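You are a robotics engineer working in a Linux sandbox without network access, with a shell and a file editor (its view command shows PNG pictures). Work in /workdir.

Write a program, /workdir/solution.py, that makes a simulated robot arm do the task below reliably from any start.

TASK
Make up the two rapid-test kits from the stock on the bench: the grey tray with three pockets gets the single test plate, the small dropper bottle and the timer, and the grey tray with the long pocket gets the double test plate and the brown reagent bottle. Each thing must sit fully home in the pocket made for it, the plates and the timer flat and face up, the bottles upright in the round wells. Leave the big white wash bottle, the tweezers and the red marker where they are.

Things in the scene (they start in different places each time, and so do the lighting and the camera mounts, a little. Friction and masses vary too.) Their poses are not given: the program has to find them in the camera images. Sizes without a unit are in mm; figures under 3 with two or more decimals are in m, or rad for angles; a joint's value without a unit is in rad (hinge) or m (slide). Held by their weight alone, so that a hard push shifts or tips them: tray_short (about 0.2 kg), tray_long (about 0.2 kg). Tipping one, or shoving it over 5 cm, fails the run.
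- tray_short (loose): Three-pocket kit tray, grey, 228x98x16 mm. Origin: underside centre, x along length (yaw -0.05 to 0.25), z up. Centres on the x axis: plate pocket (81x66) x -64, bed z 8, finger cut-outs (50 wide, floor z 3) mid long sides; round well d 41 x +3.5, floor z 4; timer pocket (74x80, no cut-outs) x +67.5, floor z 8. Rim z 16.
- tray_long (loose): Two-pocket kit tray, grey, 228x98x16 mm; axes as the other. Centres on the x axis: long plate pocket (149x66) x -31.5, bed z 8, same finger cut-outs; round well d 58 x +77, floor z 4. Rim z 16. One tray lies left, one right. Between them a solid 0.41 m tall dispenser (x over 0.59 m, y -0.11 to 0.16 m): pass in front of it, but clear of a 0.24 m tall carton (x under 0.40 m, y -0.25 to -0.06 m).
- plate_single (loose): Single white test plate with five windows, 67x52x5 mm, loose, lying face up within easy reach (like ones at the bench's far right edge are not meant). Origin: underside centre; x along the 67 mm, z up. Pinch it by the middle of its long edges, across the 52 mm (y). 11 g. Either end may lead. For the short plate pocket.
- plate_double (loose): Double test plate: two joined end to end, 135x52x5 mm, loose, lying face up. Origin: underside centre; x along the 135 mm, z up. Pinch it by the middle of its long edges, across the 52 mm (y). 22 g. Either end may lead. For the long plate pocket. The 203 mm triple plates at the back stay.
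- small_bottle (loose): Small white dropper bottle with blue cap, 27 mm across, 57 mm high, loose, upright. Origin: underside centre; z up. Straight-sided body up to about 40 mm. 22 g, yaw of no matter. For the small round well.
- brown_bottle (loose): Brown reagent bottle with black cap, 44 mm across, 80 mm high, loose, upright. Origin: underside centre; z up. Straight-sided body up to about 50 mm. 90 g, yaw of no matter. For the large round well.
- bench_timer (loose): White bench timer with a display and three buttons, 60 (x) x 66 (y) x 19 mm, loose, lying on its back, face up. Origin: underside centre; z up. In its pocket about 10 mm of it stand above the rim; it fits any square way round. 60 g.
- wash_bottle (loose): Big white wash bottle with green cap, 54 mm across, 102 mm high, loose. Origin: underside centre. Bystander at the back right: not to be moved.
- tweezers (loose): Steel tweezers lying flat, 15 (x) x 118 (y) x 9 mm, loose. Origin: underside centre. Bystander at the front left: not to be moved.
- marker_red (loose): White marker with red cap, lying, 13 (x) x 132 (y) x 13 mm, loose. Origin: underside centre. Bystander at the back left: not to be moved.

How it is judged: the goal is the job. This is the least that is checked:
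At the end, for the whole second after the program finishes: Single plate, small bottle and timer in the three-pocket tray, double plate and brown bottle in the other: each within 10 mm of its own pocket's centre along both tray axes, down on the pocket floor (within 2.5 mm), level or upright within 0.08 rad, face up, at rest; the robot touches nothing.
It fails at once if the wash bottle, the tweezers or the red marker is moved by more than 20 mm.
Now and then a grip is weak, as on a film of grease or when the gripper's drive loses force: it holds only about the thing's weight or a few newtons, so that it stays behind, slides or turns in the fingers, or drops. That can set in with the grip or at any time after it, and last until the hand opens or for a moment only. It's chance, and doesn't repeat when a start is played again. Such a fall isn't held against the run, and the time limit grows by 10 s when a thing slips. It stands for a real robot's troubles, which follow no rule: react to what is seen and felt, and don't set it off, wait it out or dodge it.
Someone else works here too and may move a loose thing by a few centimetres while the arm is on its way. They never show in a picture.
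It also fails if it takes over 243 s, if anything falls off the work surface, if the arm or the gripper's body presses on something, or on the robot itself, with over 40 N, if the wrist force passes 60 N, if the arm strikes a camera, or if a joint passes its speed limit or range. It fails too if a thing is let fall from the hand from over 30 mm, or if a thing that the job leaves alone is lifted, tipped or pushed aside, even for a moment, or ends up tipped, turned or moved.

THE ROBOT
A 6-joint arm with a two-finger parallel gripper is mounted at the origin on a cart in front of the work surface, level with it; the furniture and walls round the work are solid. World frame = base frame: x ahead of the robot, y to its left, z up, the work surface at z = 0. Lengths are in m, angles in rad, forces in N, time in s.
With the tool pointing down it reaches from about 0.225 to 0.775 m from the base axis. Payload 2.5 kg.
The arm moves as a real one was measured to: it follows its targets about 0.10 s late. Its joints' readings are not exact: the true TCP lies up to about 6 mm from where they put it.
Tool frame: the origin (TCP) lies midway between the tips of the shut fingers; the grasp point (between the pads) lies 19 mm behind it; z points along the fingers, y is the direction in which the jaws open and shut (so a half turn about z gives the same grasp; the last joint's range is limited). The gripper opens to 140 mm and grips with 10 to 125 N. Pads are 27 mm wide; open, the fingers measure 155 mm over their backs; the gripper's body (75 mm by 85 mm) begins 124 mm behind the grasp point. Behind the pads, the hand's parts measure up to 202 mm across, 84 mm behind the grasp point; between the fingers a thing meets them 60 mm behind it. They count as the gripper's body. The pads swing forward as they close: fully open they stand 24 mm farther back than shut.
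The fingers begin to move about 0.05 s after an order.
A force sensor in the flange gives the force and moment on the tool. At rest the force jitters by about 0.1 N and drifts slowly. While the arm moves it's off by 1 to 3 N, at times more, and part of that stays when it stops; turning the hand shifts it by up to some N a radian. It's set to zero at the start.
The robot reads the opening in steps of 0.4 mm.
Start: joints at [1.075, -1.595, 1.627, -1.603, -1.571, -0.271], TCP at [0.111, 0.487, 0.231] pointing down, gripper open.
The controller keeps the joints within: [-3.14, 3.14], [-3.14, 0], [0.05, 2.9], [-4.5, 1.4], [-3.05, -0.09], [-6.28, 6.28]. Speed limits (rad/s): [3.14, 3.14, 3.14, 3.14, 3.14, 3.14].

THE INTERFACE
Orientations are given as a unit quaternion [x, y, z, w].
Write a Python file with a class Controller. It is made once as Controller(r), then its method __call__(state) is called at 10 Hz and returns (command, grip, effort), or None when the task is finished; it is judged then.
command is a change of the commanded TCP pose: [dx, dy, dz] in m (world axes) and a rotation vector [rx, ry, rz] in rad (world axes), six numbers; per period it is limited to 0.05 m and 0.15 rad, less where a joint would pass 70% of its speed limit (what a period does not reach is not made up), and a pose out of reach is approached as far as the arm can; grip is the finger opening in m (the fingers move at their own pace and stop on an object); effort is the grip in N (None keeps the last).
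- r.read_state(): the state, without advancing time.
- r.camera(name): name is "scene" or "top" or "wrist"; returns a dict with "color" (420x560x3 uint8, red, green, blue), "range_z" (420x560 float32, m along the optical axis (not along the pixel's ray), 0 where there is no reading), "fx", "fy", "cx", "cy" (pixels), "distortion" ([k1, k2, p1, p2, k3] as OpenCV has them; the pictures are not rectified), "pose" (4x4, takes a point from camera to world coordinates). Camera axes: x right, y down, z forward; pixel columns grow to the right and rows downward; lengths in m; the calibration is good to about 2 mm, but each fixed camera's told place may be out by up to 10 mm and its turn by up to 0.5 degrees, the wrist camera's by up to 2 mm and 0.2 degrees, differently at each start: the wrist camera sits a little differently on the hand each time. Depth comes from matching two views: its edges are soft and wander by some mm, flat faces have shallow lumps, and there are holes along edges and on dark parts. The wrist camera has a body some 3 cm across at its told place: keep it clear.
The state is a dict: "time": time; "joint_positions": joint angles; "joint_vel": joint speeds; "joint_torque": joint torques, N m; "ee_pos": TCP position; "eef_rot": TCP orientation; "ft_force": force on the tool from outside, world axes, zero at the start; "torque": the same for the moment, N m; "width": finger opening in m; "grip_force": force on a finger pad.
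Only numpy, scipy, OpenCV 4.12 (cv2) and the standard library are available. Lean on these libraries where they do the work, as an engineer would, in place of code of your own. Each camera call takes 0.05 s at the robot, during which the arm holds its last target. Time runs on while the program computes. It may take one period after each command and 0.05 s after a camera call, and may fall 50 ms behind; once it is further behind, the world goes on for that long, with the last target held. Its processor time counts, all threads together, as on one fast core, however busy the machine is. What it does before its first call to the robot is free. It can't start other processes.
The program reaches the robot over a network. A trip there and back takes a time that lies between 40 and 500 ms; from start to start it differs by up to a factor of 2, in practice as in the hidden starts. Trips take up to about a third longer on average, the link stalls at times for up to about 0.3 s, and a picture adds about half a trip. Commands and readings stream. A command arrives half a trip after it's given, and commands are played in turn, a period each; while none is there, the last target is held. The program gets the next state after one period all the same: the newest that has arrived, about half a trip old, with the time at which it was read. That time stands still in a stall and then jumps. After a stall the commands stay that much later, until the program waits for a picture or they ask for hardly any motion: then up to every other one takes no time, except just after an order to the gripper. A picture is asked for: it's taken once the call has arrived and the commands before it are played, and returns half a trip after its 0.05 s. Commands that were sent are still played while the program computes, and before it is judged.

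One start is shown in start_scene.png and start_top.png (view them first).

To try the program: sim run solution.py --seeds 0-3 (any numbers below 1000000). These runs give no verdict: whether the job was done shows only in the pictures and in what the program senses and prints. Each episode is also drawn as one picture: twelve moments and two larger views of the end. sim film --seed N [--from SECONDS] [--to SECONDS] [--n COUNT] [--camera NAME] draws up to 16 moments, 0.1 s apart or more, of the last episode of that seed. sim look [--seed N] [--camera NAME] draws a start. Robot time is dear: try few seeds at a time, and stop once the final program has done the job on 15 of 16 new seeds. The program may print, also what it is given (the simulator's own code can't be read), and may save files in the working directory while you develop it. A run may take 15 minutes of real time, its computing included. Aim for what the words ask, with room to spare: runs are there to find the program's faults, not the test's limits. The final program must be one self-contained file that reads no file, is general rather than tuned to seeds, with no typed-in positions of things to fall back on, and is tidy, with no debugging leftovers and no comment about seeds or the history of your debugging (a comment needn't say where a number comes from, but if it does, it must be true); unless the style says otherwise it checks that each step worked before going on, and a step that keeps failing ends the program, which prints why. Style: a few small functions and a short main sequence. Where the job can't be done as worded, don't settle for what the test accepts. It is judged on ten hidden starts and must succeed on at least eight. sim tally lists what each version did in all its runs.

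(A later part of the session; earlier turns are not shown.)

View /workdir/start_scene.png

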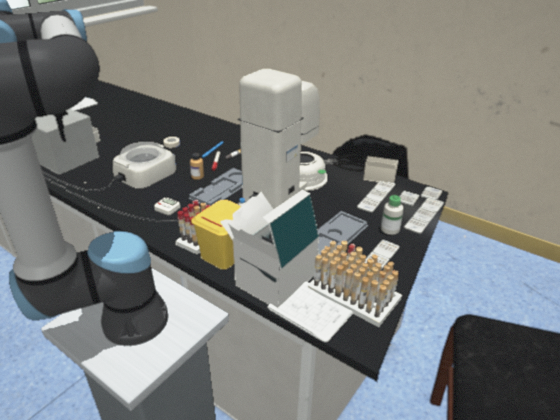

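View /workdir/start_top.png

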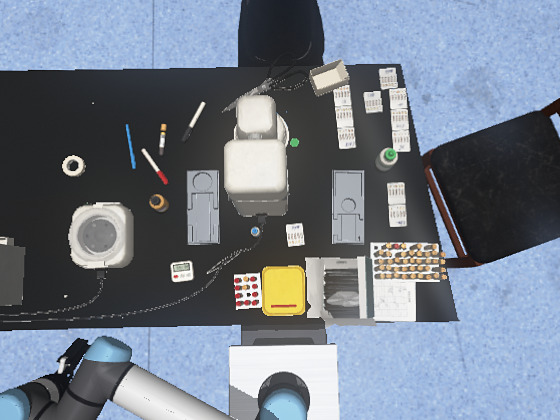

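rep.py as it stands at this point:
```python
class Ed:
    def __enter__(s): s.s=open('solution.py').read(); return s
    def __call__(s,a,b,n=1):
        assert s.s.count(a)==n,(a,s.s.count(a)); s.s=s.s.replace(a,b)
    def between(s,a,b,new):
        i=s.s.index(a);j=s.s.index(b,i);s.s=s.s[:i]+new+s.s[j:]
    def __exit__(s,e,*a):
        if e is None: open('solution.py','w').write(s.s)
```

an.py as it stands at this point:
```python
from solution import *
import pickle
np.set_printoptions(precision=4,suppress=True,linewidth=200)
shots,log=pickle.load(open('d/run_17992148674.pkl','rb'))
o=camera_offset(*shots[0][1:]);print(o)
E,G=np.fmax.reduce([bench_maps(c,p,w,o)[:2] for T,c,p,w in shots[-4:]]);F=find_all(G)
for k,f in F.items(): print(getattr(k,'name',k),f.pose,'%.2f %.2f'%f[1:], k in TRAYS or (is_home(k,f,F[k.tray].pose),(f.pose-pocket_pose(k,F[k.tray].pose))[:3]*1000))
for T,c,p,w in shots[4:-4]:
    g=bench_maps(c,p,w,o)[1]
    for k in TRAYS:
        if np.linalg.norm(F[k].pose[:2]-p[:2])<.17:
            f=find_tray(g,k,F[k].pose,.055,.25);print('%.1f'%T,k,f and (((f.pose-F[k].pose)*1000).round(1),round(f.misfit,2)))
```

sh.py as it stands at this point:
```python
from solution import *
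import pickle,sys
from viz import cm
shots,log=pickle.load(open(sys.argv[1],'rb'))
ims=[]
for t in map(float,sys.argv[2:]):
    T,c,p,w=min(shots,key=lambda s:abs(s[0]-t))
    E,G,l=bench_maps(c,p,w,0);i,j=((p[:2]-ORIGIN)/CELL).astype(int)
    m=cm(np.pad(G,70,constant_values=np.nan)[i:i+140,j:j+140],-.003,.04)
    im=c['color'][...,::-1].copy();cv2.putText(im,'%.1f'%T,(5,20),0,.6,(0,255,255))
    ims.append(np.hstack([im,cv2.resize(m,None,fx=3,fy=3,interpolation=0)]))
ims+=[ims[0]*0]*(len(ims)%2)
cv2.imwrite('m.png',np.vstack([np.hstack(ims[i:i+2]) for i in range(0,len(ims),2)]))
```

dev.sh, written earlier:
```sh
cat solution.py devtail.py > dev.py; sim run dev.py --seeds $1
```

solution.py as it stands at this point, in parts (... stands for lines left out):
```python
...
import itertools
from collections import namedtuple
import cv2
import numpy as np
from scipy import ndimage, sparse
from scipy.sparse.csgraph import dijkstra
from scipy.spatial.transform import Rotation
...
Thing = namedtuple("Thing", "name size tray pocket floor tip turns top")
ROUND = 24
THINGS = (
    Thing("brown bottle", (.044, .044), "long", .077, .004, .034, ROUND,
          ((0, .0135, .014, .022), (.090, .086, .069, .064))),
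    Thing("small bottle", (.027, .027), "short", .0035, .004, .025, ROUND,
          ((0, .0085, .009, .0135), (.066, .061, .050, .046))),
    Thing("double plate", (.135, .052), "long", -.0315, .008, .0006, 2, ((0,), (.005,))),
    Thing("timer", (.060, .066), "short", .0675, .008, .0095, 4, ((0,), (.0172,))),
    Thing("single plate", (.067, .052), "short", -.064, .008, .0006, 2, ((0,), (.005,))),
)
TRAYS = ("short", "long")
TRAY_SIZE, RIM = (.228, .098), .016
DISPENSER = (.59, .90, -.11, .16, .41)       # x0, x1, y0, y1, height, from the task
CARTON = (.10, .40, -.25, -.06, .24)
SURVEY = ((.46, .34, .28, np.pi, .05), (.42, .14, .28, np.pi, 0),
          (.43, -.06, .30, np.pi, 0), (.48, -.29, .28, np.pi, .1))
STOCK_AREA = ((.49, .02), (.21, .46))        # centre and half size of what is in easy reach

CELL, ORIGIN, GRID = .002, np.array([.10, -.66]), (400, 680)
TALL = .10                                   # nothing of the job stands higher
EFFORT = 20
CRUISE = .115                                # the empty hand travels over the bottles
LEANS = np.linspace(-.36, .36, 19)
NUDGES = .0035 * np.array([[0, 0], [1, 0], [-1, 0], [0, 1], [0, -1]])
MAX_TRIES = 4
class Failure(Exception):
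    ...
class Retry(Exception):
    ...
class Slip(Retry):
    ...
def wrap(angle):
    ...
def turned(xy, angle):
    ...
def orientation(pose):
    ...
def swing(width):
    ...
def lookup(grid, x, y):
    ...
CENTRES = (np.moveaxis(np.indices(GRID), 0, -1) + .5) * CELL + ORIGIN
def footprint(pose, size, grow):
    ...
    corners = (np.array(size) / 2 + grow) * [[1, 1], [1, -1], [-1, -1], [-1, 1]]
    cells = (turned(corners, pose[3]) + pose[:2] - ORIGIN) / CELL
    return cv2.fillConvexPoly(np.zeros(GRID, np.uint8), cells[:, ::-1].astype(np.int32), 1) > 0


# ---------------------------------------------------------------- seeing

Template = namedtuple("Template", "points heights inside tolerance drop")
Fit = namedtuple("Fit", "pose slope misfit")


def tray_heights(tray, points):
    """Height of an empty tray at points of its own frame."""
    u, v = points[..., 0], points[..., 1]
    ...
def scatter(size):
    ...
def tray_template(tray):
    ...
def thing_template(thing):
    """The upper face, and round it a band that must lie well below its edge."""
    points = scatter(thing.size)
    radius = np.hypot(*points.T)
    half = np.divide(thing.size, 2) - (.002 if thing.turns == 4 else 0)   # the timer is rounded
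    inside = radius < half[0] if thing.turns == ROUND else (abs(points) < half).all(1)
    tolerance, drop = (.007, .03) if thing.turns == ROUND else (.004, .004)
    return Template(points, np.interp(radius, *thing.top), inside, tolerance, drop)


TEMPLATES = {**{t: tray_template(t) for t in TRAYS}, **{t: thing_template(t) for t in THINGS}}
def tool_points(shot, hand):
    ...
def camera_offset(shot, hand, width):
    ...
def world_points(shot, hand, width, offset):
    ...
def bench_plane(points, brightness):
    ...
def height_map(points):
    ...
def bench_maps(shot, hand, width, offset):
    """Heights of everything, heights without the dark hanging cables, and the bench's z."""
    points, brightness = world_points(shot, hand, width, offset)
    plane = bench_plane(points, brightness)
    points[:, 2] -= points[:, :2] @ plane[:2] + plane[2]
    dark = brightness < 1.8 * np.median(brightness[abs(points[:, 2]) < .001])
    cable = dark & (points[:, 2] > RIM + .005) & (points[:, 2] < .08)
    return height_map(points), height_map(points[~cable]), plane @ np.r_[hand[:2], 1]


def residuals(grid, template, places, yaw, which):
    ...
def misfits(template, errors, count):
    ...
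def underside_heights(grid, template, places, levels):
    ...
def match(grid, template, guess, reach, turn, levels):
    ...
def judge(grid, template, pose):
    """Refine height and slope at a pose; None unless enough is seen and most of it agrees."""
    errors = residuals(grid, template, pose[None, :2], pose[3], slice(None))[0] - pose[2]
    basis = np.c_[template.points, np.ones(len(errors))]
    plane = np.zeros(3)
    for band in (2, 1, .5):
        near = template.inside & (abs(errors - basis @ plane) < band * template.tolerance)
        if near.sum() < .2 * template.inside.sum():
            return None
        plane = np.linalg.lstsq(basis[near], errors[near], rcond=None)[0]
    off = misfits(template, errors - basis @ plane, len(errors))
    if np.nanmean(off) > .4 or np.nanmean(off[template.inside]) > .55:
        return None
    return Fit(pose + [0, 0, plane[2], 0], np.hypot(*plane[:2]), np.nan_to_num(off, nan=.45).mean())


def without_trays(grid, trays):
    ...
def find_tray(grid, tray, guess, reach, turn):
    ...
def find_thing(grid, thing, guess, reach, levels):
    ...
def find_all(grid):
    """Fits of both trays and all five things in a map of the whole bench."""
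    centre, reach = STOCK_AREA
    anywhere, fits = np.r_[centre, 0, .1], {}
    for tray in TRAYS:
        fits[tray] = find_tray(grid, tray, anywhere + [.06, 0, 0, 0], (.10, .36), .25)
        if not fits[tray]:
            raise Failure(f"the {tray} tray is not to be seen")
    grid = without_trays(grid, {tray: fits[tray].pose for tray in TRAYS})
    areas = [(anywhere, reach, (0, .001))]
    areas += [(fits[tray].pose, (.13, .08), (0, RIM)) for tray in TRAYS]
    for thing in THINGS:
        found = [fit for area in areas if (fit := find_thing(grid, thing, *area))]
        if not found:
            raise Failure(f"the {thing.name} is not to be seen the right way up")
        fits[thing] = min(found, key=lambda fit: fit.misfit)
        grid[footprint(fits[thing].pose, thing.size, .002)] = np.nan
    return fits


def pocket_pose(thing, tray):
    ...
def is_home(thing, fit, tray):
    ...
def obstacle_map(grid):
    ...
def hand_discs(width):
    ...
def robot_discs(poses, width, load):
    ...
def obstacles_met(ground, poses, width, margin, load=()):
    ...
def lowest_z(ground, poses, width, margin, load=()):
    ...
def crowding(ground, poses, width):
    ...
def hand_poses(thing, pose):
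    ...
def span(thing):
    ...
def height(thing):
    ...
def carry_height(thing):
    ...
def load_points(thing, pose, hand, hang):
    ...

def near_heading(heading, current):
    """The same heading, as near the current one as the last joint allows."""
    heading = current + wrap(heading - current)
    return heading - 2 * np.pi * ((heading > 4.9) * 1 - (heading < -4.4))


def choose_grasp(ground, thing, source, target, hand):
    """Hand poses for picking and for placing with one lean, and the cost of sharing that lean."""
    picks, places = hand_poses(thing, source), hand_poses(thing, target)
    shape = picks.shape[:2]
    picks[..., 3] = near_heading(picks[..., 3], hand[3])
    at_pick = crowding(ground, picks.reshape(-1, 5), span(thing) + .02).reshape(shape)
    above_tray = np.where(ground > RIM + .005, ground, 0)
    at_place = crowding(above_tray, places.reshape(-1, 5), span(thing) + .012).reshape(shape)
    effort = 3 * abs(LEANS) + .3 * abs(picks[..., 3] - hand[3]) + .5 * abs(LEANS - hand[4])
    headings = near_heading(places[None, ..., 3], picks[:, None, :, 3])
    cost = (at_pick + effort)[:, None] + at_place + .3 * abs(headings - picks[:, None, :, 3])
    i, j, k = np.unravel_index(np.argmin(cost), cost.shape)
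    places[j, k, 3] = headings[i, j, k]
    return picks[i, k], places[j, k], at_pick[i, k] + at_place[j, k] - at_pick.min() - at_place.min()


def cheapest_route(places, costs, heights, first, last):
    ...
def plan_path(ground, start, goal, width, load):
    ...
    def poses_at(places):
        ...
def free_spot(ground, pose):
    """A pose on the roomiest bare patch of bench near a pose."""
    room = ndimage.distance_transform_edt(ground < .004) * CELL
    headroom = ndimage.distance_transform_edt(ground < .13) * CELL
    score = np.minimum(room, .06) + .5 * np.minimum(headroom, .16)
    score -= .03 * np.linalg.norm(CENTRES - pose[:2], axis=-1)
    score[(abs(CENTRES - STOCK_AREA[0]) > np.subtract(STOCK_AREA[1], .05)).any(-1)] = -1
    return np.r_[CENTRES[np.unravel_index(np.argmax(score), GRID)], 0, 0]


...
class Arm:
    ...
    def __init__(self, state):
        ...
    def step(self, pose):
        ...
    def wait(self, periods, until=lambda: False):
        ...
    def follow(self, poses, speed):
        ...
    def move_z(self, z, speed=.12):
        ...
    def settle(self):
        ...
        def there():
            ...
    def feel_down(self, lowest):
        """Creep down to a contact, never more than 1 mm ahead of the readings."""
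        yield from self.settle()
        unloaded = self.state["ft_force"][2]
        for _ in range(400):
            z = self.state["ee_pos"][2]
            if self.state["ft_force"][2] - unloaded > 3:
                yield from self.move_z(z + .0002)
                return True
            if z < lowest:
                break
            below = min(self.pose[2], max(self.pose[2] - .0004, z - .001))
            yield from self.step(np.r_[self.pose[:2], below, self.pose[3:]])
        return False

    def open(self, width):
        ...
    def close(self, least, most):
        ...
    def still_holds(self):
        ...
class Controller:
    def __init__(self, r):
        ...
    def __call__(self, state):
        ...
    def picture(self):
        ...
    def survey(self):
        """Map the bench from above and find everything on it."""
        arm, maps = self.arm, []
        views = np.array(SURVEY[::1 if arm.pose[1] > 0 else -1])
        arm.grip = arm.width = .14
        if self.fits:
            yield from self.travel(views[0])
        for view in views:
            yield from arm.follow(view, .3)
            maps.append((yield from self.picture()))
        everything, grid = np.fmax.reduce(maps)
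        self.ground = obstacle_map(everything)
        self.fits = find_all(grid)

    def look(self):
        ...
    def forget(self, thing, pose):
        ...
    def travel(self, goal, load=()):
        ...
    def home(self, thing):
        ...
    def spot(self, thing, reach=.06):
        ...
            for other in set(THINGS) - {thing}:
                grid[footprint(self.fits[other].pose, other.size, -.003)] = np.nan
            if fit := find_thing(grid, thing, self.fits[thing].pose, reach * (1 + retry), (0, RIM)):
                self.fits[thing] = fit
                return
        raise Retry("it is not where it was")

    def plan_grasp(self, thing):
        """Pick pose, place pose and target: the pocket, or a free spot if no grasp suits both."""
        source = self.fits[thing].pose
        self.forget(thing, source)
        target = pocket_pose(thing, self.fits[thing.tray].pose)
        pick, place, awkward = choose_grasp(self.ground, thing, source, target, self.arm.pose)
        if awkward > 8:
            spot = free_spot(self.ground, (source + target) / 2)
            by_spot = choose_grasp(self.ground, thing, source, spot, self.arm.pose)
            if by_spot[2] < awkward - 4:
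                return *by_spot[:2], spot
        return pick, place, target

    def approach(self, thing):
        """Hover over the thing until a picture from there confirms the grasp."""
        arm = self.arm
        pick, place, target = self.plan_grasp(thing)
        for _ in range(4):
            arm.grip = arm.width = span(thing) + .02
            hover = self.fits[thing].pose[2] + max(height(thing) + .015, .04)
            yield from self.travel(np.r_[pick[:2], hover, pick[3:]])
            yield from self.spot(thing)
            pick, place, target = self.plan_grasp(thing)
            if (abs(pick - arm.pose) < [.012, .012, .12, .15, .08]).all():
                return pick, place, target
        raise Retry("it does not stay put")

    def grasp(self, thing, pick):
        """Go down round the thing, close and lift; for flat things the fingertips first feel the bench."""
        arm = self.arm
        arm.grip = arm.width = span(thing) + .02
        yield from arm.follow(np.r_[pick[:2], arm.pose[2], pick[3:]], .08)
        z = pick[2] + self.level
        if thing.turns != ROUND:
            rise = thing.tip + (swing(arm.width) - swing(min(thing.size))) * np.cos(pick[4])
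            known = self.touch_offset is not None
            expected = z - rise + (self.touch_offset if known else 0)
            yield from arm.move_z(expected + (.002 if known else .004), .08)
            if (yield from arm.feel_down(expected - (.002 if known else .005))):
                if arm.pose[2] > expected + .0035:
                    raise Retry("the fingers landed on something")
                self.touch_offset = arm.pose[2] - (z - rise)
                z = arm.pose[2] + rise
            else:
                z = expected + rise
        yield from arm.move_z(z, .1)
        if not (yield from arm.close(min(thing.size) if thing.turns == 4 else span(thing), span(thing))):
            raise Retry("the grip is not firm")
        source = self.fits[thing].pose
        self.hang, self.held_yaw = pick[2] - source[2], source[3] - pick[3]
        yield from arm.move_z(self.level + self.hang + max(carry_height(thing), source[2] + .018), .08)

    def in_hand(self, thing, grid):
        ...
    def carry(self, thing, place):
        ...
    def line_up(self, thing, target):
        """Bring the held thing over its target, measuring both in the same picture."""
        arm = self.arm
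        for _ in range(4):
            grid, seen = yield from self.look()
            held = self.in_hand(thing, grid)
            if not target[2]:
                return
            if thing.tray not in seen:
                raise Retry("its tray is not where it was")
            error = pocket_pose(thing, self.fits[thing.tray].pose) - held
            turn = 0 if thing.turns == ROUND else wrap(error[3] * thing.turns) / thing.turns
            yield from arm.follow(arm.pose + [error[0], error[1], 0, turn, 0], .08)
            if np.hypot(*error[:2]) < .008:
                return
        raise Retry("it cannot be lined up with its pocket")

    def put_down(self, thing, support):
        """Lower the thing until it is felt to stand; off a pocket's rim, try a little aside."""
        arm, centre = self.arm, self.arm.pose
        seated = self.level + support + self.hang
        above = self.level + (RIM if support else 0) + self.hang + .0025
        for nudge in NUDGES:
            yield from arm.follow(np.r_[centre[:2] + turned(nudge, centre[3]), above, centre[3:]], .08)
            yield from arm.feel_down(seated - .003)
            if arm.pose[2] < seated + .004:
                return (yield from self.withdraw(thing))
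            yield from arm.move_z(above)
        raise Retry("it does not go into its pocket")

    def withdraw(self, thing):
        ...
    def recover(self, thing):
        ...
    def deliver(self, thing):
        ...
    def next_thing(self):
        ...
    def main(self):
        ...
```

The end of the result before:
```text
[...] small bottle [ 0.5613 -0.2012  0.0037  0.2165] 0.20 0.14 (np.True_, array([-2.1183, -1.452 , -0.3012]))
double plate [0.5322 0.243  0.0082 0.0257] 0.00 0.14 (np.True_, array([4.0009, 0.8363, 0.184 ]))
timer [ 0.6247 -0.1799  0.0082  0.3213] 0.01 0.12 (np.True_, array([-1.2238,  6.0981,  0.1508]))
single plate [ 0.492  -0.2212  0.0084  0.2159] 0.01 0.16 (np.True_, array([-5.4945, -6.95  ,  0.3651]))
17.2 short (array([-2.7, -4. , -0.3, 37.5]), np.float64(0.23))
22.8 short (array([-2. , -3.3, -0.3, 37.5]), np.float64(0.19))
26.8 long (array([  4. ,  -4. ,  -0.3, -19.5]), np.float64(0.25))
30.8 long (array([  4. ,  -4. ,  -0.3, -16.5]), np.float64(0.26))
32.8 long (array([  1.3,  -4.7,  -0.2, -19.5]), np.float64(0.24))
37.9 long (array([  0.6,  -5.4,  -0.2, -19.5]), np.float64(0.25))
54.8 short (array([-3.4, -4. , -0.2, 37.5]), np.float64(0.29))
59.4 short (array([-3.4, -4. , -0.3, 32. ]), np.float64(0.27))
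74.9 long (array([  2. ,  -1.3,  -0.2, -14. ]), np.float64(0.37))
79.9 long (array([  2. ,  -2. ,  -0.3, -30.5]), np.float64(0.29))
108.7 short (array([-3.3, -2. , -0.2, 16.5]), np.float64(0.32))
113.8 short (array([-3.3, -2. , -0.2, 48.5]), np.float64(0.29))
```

```bash
cd /workdir; python3 - <<'E'
from rep import Ed
with Ed() as r:
    r.between("SURVEY = ","STOCK_AREA","SURVEY = ((.46, .30, .28, np.pi, .05), (.42, .04, .29, np.pi, 0), (.48, -.27, .28, np.pi, .1))\n")
    r("""        everything, grid = np.fmax.reduce(maps)
        self.ground = obstacle_map(everything)
        self.fits = find_all(grid)
""","""        everything, things = np.swapaxes(maps, 0, 1)
        self.ground = obstacle_map(np.fmax.reduce(everything))
        nearest = np.argmin(abs(CENTRES[..., 1] - views[:, 1, None, None]) + np.isnan(things), 0)
        self.fits = find_all(np.choose(nearest, things))
""")
E
rm d/run_*; bash dev.sh 2-5
```

```text
seed 2: ran (129.33 s, 6.07 s of it while the program computed)
  peaks (forces smoothed over 0.04 s; joint_speed as a share of its limit): {'wrist_N': 20.48, 'joint_speed': 0.54}; upsets: ['plate_single was moved 19 mm at 9.5 s']
  printed:
    Both kits are complete after 126 s.
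    d/run_17992153009
      brown bottle [ 1.  -0.6  0.1];  small bottle [ 1.2  0.7 -1. ];  double plate [-0.4 -0.  -0. ];  timer [-0.2  0.5  0.1];  single plate [2.7 0.7 0.1];
seed 3: ran (156.48 s, 5.98 s of it while the program computed)
  peaks (forces smoothed over 0.04 s; joint_speed as a share of its limit): {'wrist_N': 20.67, 'joint_speed': 0.56}; upsets: ['plate_single was moved 25 mm at 10.3 s']
  printed:
    Both kits are complete after 153 s.
    d/run_17992153238
      brown bottle [ 1.1 -0.8  0.1];  small bottle [-2.4 -0.3 -1.1];  double plate [1.5 0.5 0. ];  timer [-3.2 -0.2 -0.1];  single plate [-1.  -0.5  0.2];
seed 4: ran (152.42 s, 6.15 s of it while the program computed)
  peaks (forces smoothed over 0.04 s; joint_speed as a share of its limit): {'wrist_N': 14.67, 'joint_speed': 0.55}
  printed:
    104 s: trouble with the timer: its tray is not where it was.
    Both kits are complete after 149 s.
    d/run_17992153248
      brown bottle [-1.2  0.  -0.2];  small bottle [-0.8  1.3 -1.2];  double plate [1.5 1.  0.1];  timer [-4.9  4.4 -0.2];  single plate [ 2.   1.6 -0.1];
seed 5: ran (161.83 s, 6.1 s of it while the program computed)
  peaks (forces smoothed over 0.04 s; joint_speed as a share of its limit): {'wrist_N': 19.68, 'joint_speed': 0.56}
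  printed:
    Both kits are complete after 158 s.
    d/run_17992153282
      brown bottle [1.7 1.4 0.1];  small bottle [ 0.5 -0.4 -0.2];  double plate [2.2 0.2 0.1];  timer [-1.4  0.7  0. ];  single plate [ 0.6 -0.1  0.1];
seed 2 drawn, picture: /workdir/pics/film_9_2.png
seed 3 drawn, picture: /workdir/pics/film_9_3.png
seed 4 drawn, picture: /workdir/pics/film_9_4.png
seed 5 drawn, picture: /workdir/pics/film_9_5.png
4 run
```

```bash
cd /workdir; sed -n '/approach timer/,$p' d/run_17992153248.txt | cut -c1-130 | head -60;  cut -c1-130 d/run_17992153282.txt | grep -v "> look"
```

View /workdir/pics/film_9_4.png

```text
73.4 > approach timer
73.4 > travel [ 0.4863 -0.0354  0.0401  0.2013 -0.2   ]
77.9 > spot timer
77.9 > look
78.2   seen [ 0.484  -0.0366  0.0002  0.2193] 0.00 0.10
78.2 > grasp timer [ 0.487  -0.0359  0.0094  0.2193 -0.2   ]
84.5   width 0.0605 touch 0.0011499085572206523 level -0.0046
84.5 > carry timer [ 0.406   0.279   0.0091  0.     -0.2   ]
84.5 > look
84.8   in hand [-3.2  0.   1.3]
84.8 > travel [ 0.406   0.279   0.0404  0.     -0.2   ] load
87.8 > line_up timer [0.403 0.279 0.    0.   ]
87.8 > look
88.1   in hand [-2.7  0.   0.1]
88.1 > put_down timer 0.0
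91.2 > withdraw timer
92.3 > spot timer 0.03
92.3 > look
92.6   seen [0.402  0.279  0.0003 0.    ] 0.00 0.10
92.6 > approach timer
92.6 > travel [ 0.4077  0.279   0.0403  0.     -0.36  ]
94.2 > spot timer
94.2 > look
94.6   seen [ 0.4034  0.2784  0.0002 -0.018 ] 0.00 0.10
94.6 > grasp timer [ 0.4091  0.2783  0.0116 -0.018  -0.36  ]
100.6   width 0.0601 touch 0.001054440273335731 level -0.0050
100.6 > carry timer [ 0.6474  0.2363  0.0194 -0.0129 -0.36  ]
100.6 > look
101.0   in hand [-5.3 -0.   1.2]
101.0 > travel [ 0.6474  0.2363  0.0425 -0.0129 -0.36  ] load
103.6 > line_up timer [ 0.6417  0.2364  0.008  -0.0129]
103.6 > look
103.9   in hand [-5.3  0.   0.1]
103.9 > recover timer
116.2 > withdraw timer
117.3 > spot timer 0.12
117.3 > look
117.6   tray short [0.5756 0.2339 0.0003 0.0081] 0.34
117.6   seen [0.6421 0.237  0.0082 0.0051] 0.01 0.10
117.6 > approach double plate
117.6 > travel [ 0.5667 -0.3453  0.04    0.0924  0.    ]
122.3 > spot double plate
122.3 > look
122.6   tray long [ 0.5647 -0.2038  0.0002  0.029 ] 0.23
122.6   seen [ 0.5647 -0.348   0.0001  0.0745] 0.00 0.07
122.6 > grasp double plate [ 0.5647 -0.348  -0.0014  0.0745  0.    ]
128.4   width 0.0507 touch 0.001693693904824026 level -0.0051
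128.4 > carry double plate [ 0.5333 -0.2047  0.0064  0.029   0.    ]
128.4 > look
128.7   tray long [ 0.5654 -0.2038  0.0002  0.029 ] 0.22
128.7   in hand [-0.1 -0.   1.7]
128.7 > travel [ 0.5333 -0.2047  0.0302  0.029   0.    ] load
130.6 > line_up double plate [ 0.5333 -0.2047  0.008   0.029 ]
130.6 > look
130.9   tray long [ 0.5674 -0.2045  0.0003  0.0276] 0.32
130.9   in hand [-0.7  0.  -0. ]
131.8 > put_down double plate 0.008
138.6 > withdraw double plate
139.7 > spot double plate 0.03
139.7 > look
0.0 > survey
6.4    short [ 0.548  -0.2025  0.0002  0.0445] 0.00 0.21
6.4    long [ 0.5687  0.2431  0.0002 -0.025 ] 0.00 0.21
6.4    brown bottle [ 0.494  -0.0407 -0.0001  0.1   ] 0.05 0.15
6.4    small bottle [ 0.3533  0.316  -0.0012  0.1   ] 0.12 0.14
6.4    double plate [ 0.556  -0.348  -0.0001 -0.0316] 0.01 0.10
6.4    timer [0.49   0.0873 0.0003 0.1687] 0.01 0.17
6.4    single plate [0.5627 0.37   0.     0.0671] 0.00 0.11
6.4 > approach brown bottle
6.4 > travel [ 0.4963 -0.0356  0.1049  4.2888  0.36  ]
10.5 > spot brown bottle
10.8   seen [ 0.4947 -0.0441  0.0006  0.1   ] 0.08 0.12
10.8 > grasp brown bottle [ 0.497  -0.039   0.038   4.2888  0.36  ]
14.8   width 0.0423 touch None level -0.0040
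14.8 > carry brown bottle [0.6514 0.241  0.0415 3.1166 0.36  ]
15.1   in hand [ 6.2 -0.   0.2]
15.1 > travel [0.6514 0.241  0.0956 3.1166 0.36  ] load
18.9 > line_up brown bottle [ 0.6457  0.2412  0.004  -0.025 ]
19.2   tray long [ 0.568   0.2391  0.0002 -0.007 ] 0.24
19.2   in hand [6.  0.  0.1]
20.2 > put_down brown bottle 0.004
29.7 > withdraw brown bottle
31.2 > spot brown bottle 0.03
31.5   tray long [ 0.568   0.2391  0.0002 -0.0235] 0.26
31.5   seen [0.6471 0.2391 0.0045 3.1166] 0.02 0.12
31.5 > approach small bottle
31.5 > travel [0.3533 0.316  0.0798 3.2416 0.    ]
34.1 > spot small bottle
34.5   seen [0.3553 0.316  0.0003 0.1   ] 0.06 0.10
34.5 > grasp small bottle [0.3553 0.316  0.025  3.2416 0.    ]
38.1   width 0.0246 touch None level -0.0041
38.1 > carry small bottle [ 0.5515 -0.2024  0.0287  3.1861  0.    ]
38.4   in hand [0.7 0.  0.2]
38.4 > travel [ 0.5515 -0.2024  0.0679  3.1861  0.    ] load
43.0 > line_up small bottle [ 0.5515 -0.2024  0.004   0.0445]
43.3   tray short [ 0.5473 -0.2045  0.0002  0.05  ] 0.24
43.3   in hand [0.7 0.  0. ]
44.4 > put_down small bottle 0.004
54.7 > withdraw small bottle
56.1 > spot small bottle 0.03
56.4   tray short [ 0.548  -0.2038  0.0002  0.05  ] 0.17
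56.4   seen [ 0.5515 -0.2036  0.0041  3.1861] 0.08 0.11
56.4 > approach double plate
56.4 > travel [ 0.556  -0.348   0.0399  3.11    0.    ]
59.0 > spot double plate
59.3   tray short [ 0.546  -0.2038  0.0001  0.05  ] 0.22
59.3   seen [ 0.5533 -0.35    0.0001 -0.0329] 0.00 0.08
59.3 > grasp double plate [ 0.5533 -0.35   -0.0014  3.1087  0.    ]
66.5   width 0.0507 touch 0.0009428610526143397 level -0.0043
66.5 > carry double plate [0.5366 0.2398 0.0064 3.1181 0.    ]
66.8   tray short [ 0.546  -0.2038  0.0002  0.05  ] 0.21
66.8   in hand [0. 0. 1.]
66.8 > travel [0.5366 0.2398 0.0295 3.1181 0.    ] load
73.8 > line_up double plate [ 0.5366  0.2398  0.008  -0.0235]
74.1   tray long [ 0.5687  0.2411  0.0003 -0.0235] 0.38
74.1   in hand [-0.7 -0.   0. ]
75.0 > put_down double plate 0.008
82.5 > withdraw double plate
83.7 > spot double plate 0.03
84.0   tray long [ 0.568   0.2411  0.0002 -0.0235] 0.31
84.0   seen [0.5359 0.2425 0.0081 3.1181] 0.00 0.09
84.0 > approach single plate
84.0 > travel [0.5627 0.37   0.04   0.0671 0.    ]
88.5 > spot single plate
88.8   tray long [ 0.5748  0.2411  0.0003 -0.036 ] 0.36
88.8   seen [0.5667 0.3673 0.0002 0.0506] 0.01 0.08
88.8 > grasp single plate [ 0.5667  0.3673 -0.0014  0.0506  0.    ]
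95.3   width 0.0507 touch 0.0006342004240715432 level -0.0043
95.3 > carry single plate [ 0.4821 -0.207   0.0064  0.05    0.    ]
95.6   tray long [ 0.5748  0.241   0.0003 -0.0195] 0.36
95.6   in hand [0.7 0.  0.8]
95.6 > travel [ 0.4821 -0.207   0.0293  0.05    0.    ] load
101.0 > line_up single plate [ 0.4821 -0.207   0.008   0.05  ]
101.2   tray short [ 0.5513 -0.2031  0.0003  0.0625] 0.25
101.2   in hand [ 0.7 -0.  -0. ]
102.2 > put_down single plate 0.008
109.9 > withdraw single plate
111.0 > spot single plate 0.03
111.3   tray short [ 0.552  -0.2031  0.0003  0.0625] 0.21
111.3   seen [ 0.4868 -0.2071  0.0081  0.0296] 0.01 0.10
111.3 > approach timer
111.3 > travel [ 0.4949  0.0881  0.0403  0.1687 -0.32  ]
114.5 > spot timer
114.8   seen [0.4933 0.0873 0.0003 0.1687] 0.01 0.12
114.8 > travel [ 0.4963  0.0878  0.0403 -2.9729  0.2   ]
119.5 > spot timer
119.8   seen [0.49   0.0873 0.0005 0.2768] 0.01 0.12
119.8 > travel [ 0.4954  0.0888  0.0405 -2.8648  0.36  ]
122.0 > spot timer
122.3   seen [0.4914 0.0859 0.0005 0.2296] 0.01 0.14
122.3 > travel [ 0.495   0.0867  0.0405 -2.912   0.24  ]
124.3 > spot timer
124.6   seen [0.4901 0.088  0.0005 0.287 ] 0.01 0.13
124.6 > grasp timer [ 0.4942  0.0892  0.0107 -2.8546  0.28  ]
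131.1   width 0.0601 touch 0.0006672762308581178 level -0.0046
131.1 > carry timer [ 0.6237 -0.1986  0.0183 -3.0791  0.28  ]
131.3   in hand [4.4 0.  1. ]
131.3 > travel [ 0.6237 -0.1986  0.0412 -3.0791  0.28  ] load
135.9 > line_up timer [ 0.6194 -0.1988  0.008   0.0625]
136.2   tray short [ 0.5473 -0.2058  0.0003  0.054 ] 0.32
136.2   in hand [3.9 0.  0.1]
137.2 > put_down timer 0.008
144.3 > withdraw timer
145.3 > spot timer 0.03
145.6   tray short [ 0.5473 -0.2058  0.0003  0.061 ] 0.32
145.6   seen [ 0.6153 -0.2026  0.0084 -3.0876] 0.00 0.09
145.6 > survey
145.6 > travel [ 0.48   -0.27    0.28    3.1416  0.1   ]
158.3    short [ 0.548  -0.2025  0.0005  0.05  ] 0.00 0.36
158.3    long [ 0.5681  0.2431  0.0004 -0.018 ] 0.00 0.36
158.3    brown bottle [ 0.6468  0.2431  0.0041 -0.018 ] 0.06 0.17
158.3    small bottle [ 0.552  -0.2027  0.0038  0.1   ] 0.12 0.12
158.3    double plate [ 0.5388  0.2438  0.0081 -0.018 ] 0.00 0.12
158.3    timer [ 0.614  -0.1985  0.008   0.032 ] 0.01 0.13
158.3    single plate [ 0.4847 -0.2058  0.0081  0.0494] 0.01 0.12
```

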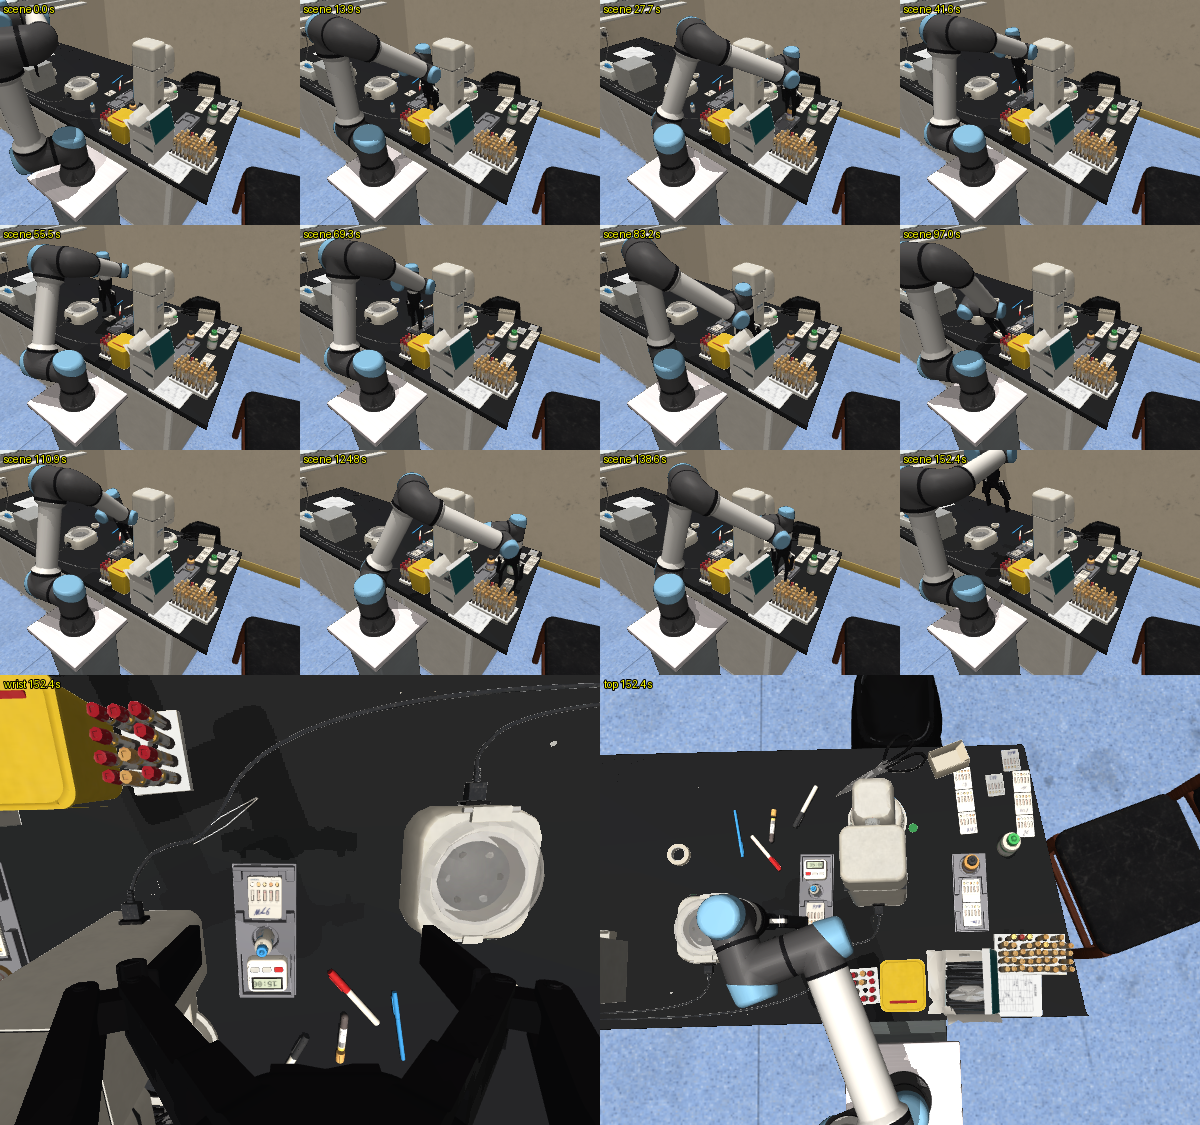

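```bash
cd /workdir; cat > an.py <<'E'
from solution import *
import solution as S,pickle,glob,viz
np.set_printoptions(precision=4,suppress=True,linewidth=200)
def q(g,k,pose):
    t=TEMPLATES[k];low=np.where((g>RIM+.004)|(abs(g-.013)<.0015),np.nan,g)
    e=residuals(low,t,pose[None,:2],pose[3],slice(None))[0];o=misfits(t,e,3000);return '%.2f/%.2f'%(np.nanmean(o),(abs(e)<.0025).mean())
ims=[]
for f in sorted(glob.glob('d/run*.pkl')):
    shots,log=pickle.load(open(f,'rb'));o=camera_offset(*shots[0][1:]);views=np.array(SURVEY)
    def sv(sh):
        e,t=np.swapaxes([bench_maps(c,p,w,o)[:2] for T,c,p,w in sh],0,1);v=np.array([s[2] for s in sh])
        return np.fmax.reduce(e),np.choose(np.argmin(abs(CENTRES[...,1]-v[:,1,None,None])+np.isnan(t),0),t)
    E,G=sv(shots[:3]);F=find_all(G);print(f,[q(G,k,F[k].pose) for k in TRAYS],end=' ')
    ims.append(cv2.resize(viz.cm(E,-.001,.008)[90:260,380:550],None,fx=3,fy=3,interpolation=0))
    E,G=sv(shots[-3:]);F=find_all(G);print([q(G,k,F[k].pose) for k in TRAYS])
    L=[]
    for T,c,p,w in shots[3:-3]:
        for k in TRAYS:
            if np.linalg.norm(F[k].pose[:2]-p[:2])<.09:
                g=bench_maps(c,p,w,o)[1];fit=find_tray(g,k,F[k].pose,.055,.25);L.append('%.0f:'%T+q(g,k,(fit or F[k]).pose)+('' if fit else '!'))
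    print('  ',' '.join(L))
cv2.imwrite('m2.png',np.hstack(ims))
E
python3 an.py; python3 sh.py d/run_17992153248.pkl 103.9 92.6
```

View /workdir/m2.png

View /workdir/m.png

```text
d/run_17992153009.pkl ['0.18/0.80', '0.20/0.80'] ['0.31/0.47', '0.30/0.42']
   17:0.13/0.70 28:0.15/0.74 40:0.11/0.60 51:0.11/0.78 65:0.12/0.42 73:0.14/0.48 89:0.15/0.26 98:0.15/0.47 110:0.15/0.24 119:0.17/0.49
d/run_17992153238.pkl ['0.19/0.80', '0.20/0.80'] ['0.30/0.44', '0.31/0.45']
   20:0.11/0.27 32:0.15/0.51 45:0.13/0.58 58:0.13/0.75 78:0.12/0.35 88:0.16/0.51 105:0.13/0.32 115:0.15/0.47 133:0.16/0.41 143:0.16/0.54
d/run_17992153248.pkl ['0.19/0.81', '0.20/0.80'] ['0.31/0.46', '0.31/0.43']
   19:0.12/0.67 30:0.13/0.70 40:0.13/0.60 52:0.12/0.76 64:0.12/0.28 73:0.14/0.51 104:0.19/0.18! 118:0.16/0.34 131:0.13/0.36 140:0.17/0.51
d/run_17992153282.pkl ['0.18/0.80', '0.19/0.81'] ['0.29/0.45', '0.31/0.45']
   19:0.12/0.58 32:0.13/0.54 43:0.11/0.59 56:0.12/0.77 74:0.15/0.22 84:0.17/0.45 101:0.10/0.53 111:0.13/0.67 136:0.13/0.36 146:0.16/0.40
```

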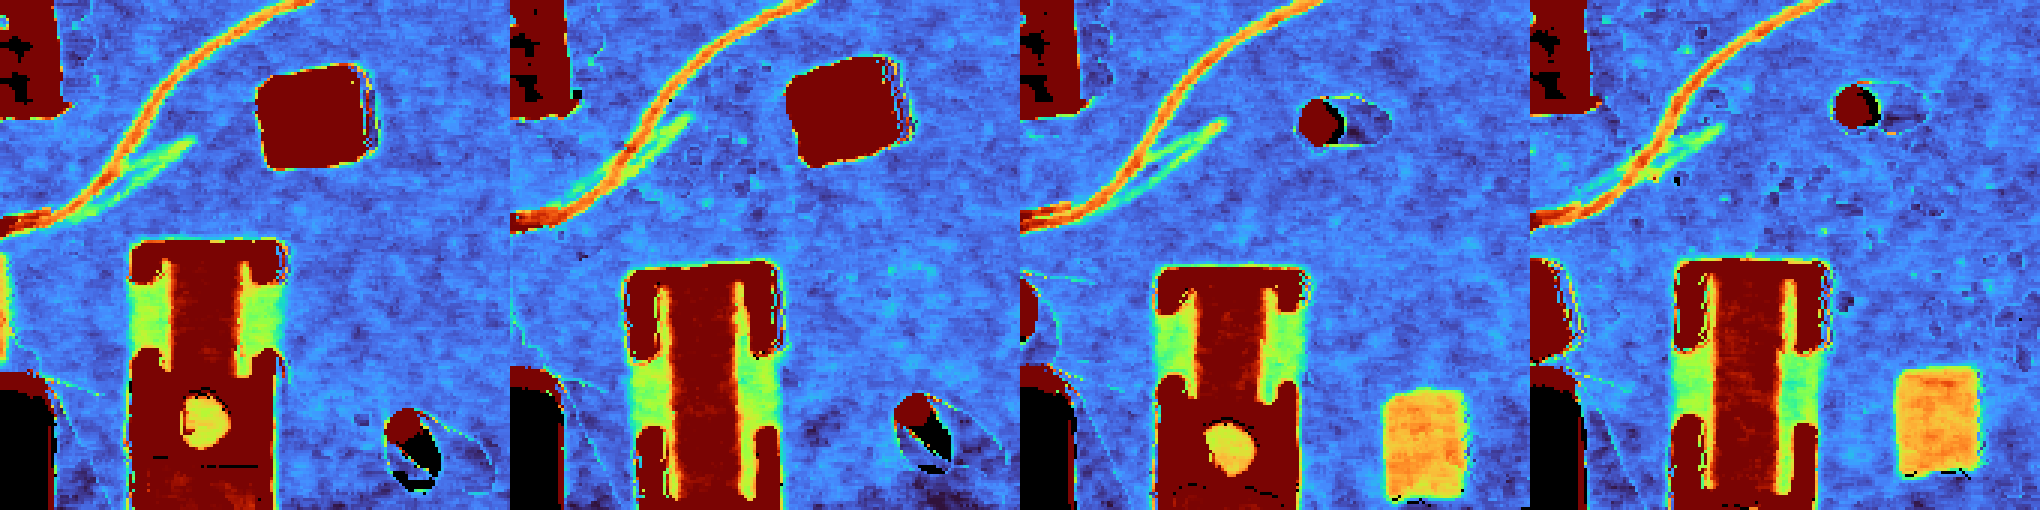

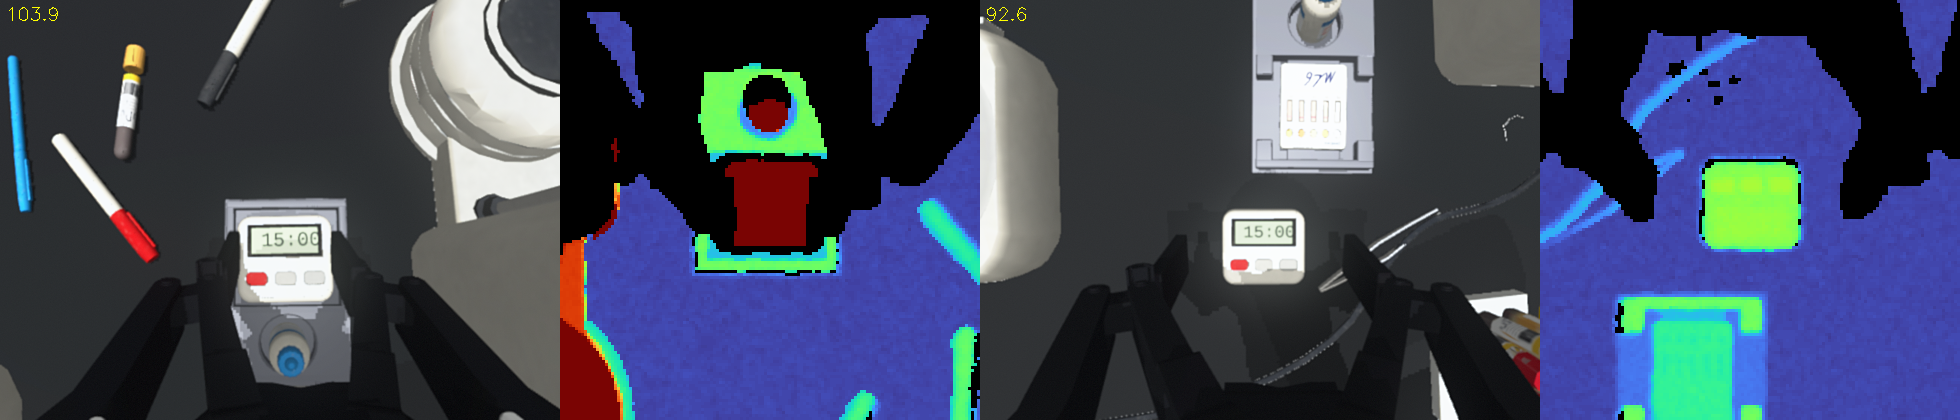

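```bash
cd /workdir; python3 - <<'E'
from rep import Ed
with Ed() as r:
    r('''    return height_map(points), height_map(points[~cable]), plane @ np.r_[hand[:2], 1]''','''    things = height_map(points[~cable])
    thin = ~dark & (points[:, 2] > .0012)                # the tweezers hardly show in depth
    points[thin, 2] = np.maximum(points[thin, 2], .009)
    return height_map(points), things, plane @ np.r_[hand[:2], 1]''')
    r("Heights of everything, heights without","Heights of obstacles, heights without")
    r('"points heights inside tolerance drop"','"points heights inside tolerance drop least_seen"')
    r(".005, 1)",".005, 1, .12)");r("inside, tolerance, drop)","inside, tolerance, drop, .2)")
    r("near.sum() < .2 *","near.sum() < template.least_seen *")
    r('''def choose_grasp(ground, thing, source, target, hand):
    """Hand poses for picking and for placing with one lean, and the cost of sharing that lean."""''','''def choose_grasp(ground, thing, source, target, hand, reluctance):
    """Hand poses for picking and for placing with one lean, and the cost of sharing that lean.

    Reluctance is the extra cost of leaving the heading and lean that the hand now has.
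    """''')
    r("""    at_pick = crowding(ground, picks.reshape(-1, 5), span(thing) + .02).reshape(shape)
""","""    deepest = picks - [0, 0, 0 if thing.turns == ROUND else thing.tip, 0, 0]
    at_pick = crowding(ground, deepest.reshape(-1, 5), span(thing) + .02).reshape(shape)
""")
    r("""    effort = 3 * abs(LEANS) + .3 * abs(picks[..., 3] - hand[3]) + .5 * abs(LEANS - hand[4])
""","""    turn, tilt = abs(picks[..., 3] - hand[3]), abs(LEANS - hand[4])
    effort = 3 * abs(LEANS) + .3 * turn + .5 * tilt + reluctance * ((turn > .2) | (tilt > .05))
""")
    r.between("    def plan_grasp(","    def grasp(",'''    def plan_grasp(self, thing, reluctance=0):
        """Pick pose, place pose and target: the pocket, or a free spot if no grasp suits both."""
        source, now = self.fits[thing].pose, (self.arm.pose, reluctance)
        self.forget(thing, source)
        target = pocket_pose(thing, self.fits[thing.tray].pose)
        pick, place, awkward = choose_grasp(self.ground, thing, source, target, *now)
        if awkward > 8:
            spot = free_spot(self.ground, (source + target) / 2)
            by_spot = choose_grasp(self.ground, thing, source, spot, *now)
            if by_spot[2] < awkward - 4:
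                return *by_spot[:2], spot
        return pick, place, target

    def approach(self, thing):
        """Hover over the thing until a picture from there confirms the grasp."""
        arm = self.arm
        pick, place, target = self.plan_grasp(thing)
        for reluctance in (2, 5, 10, 20):
            arm.grip = arm.width = span(thing) + .02
            hover = self.fits[thing].pose[2] + max(height(thing) + .015, .04)
            yield from self.travel(np.r_[pick[:2], hover, pick[3:]])
            yield from self.spot(thing)
            pick, place, target = self.plan_grasp(thing, reluctance)
            if (abs(pick - arm.pose) < [.012, .012, np.inf, .2, .05]).all() and arm.pose[2] < hover + .02:
                return pick, place, target
        raise Retry("it does not stay put")

''')
    r("""        arm.grip = arm.width = span(thing) + .02
        yield from arm.follow(np.r_[pick""","""        yield from arm.follow(np.r_[pick""")
    r("""            yield from arm.move_z(expected + (.002 if known else .004), .08)
""","""            clutter = lowest_z(self.ground, pick[None], arm.width, .002)[0] + self.level - (z - rise)
            yield from arm.move_z(expected + np.clip(clutter, 0, .02) + (.0015 if known else .0035), .08)
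""")
    r("""                raise Retry("its tray is not where it was")
""","""                yield from arm.move_z(arm.pose[2] + .04)
                continue
""")
    r("self.hang + .0025","self.hang + .002")
    r("never more than 1 mm ahead","never more than 1.3 mm ahead")
    r("max(self.pose[2] - .0004, z - .001)","max(self.pose[2] - .0005, z - .0013)")
    r("    room = ndimage.distance_transform_edt(ground < .004) * CELL","    room = ndimage.distance_transform_edt(ground < .005) * CELL")
    r("np.minimum(room, .06) + .5 *","np.minimum(room, .075) + .3 *")
E
cat > an.py <<'E'
from solution import *
import solution as S,pickle,glob,viz
ims=[]
for f in sorted(glob.glob('d/run*.pkl')):
    shots,log=pickle.load(open(f,'rb'));o=camera_offset(*shots[0][1:])
    g=obstacle_map(np.fmax.reduce([bench_maps(c,p,w,o)[0] for T,c,p,w in shots[:3]]))
    s=free_spot(g,np.array([.55,.1,0,0]));print(s)
    im=cv2.resize(viz.cm(g,-.001,.02)[60:320,100:580],None,fx=2,fy=2,interpolation=0);c=((s[:2]-ORIGIN)/CELL-[60,100])*2;cv2.circle(im,(int(c[1]),int(c[0])),45,(255,255,255));ims.append(im)
cv2.imwrite('m2.png',np.vstack([np.hstack(ims[:2]),np.hstack(ims[2:4])]))
E
python3 an.py
```

View /workdir/m2.png

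```text
[0.477 0.365 0.    0.   ]
[0.467 0.357 0.    0.   ]
[0.451 0.369 0.    0.   ]
[0.441 0.371 0.    0.   ]
```

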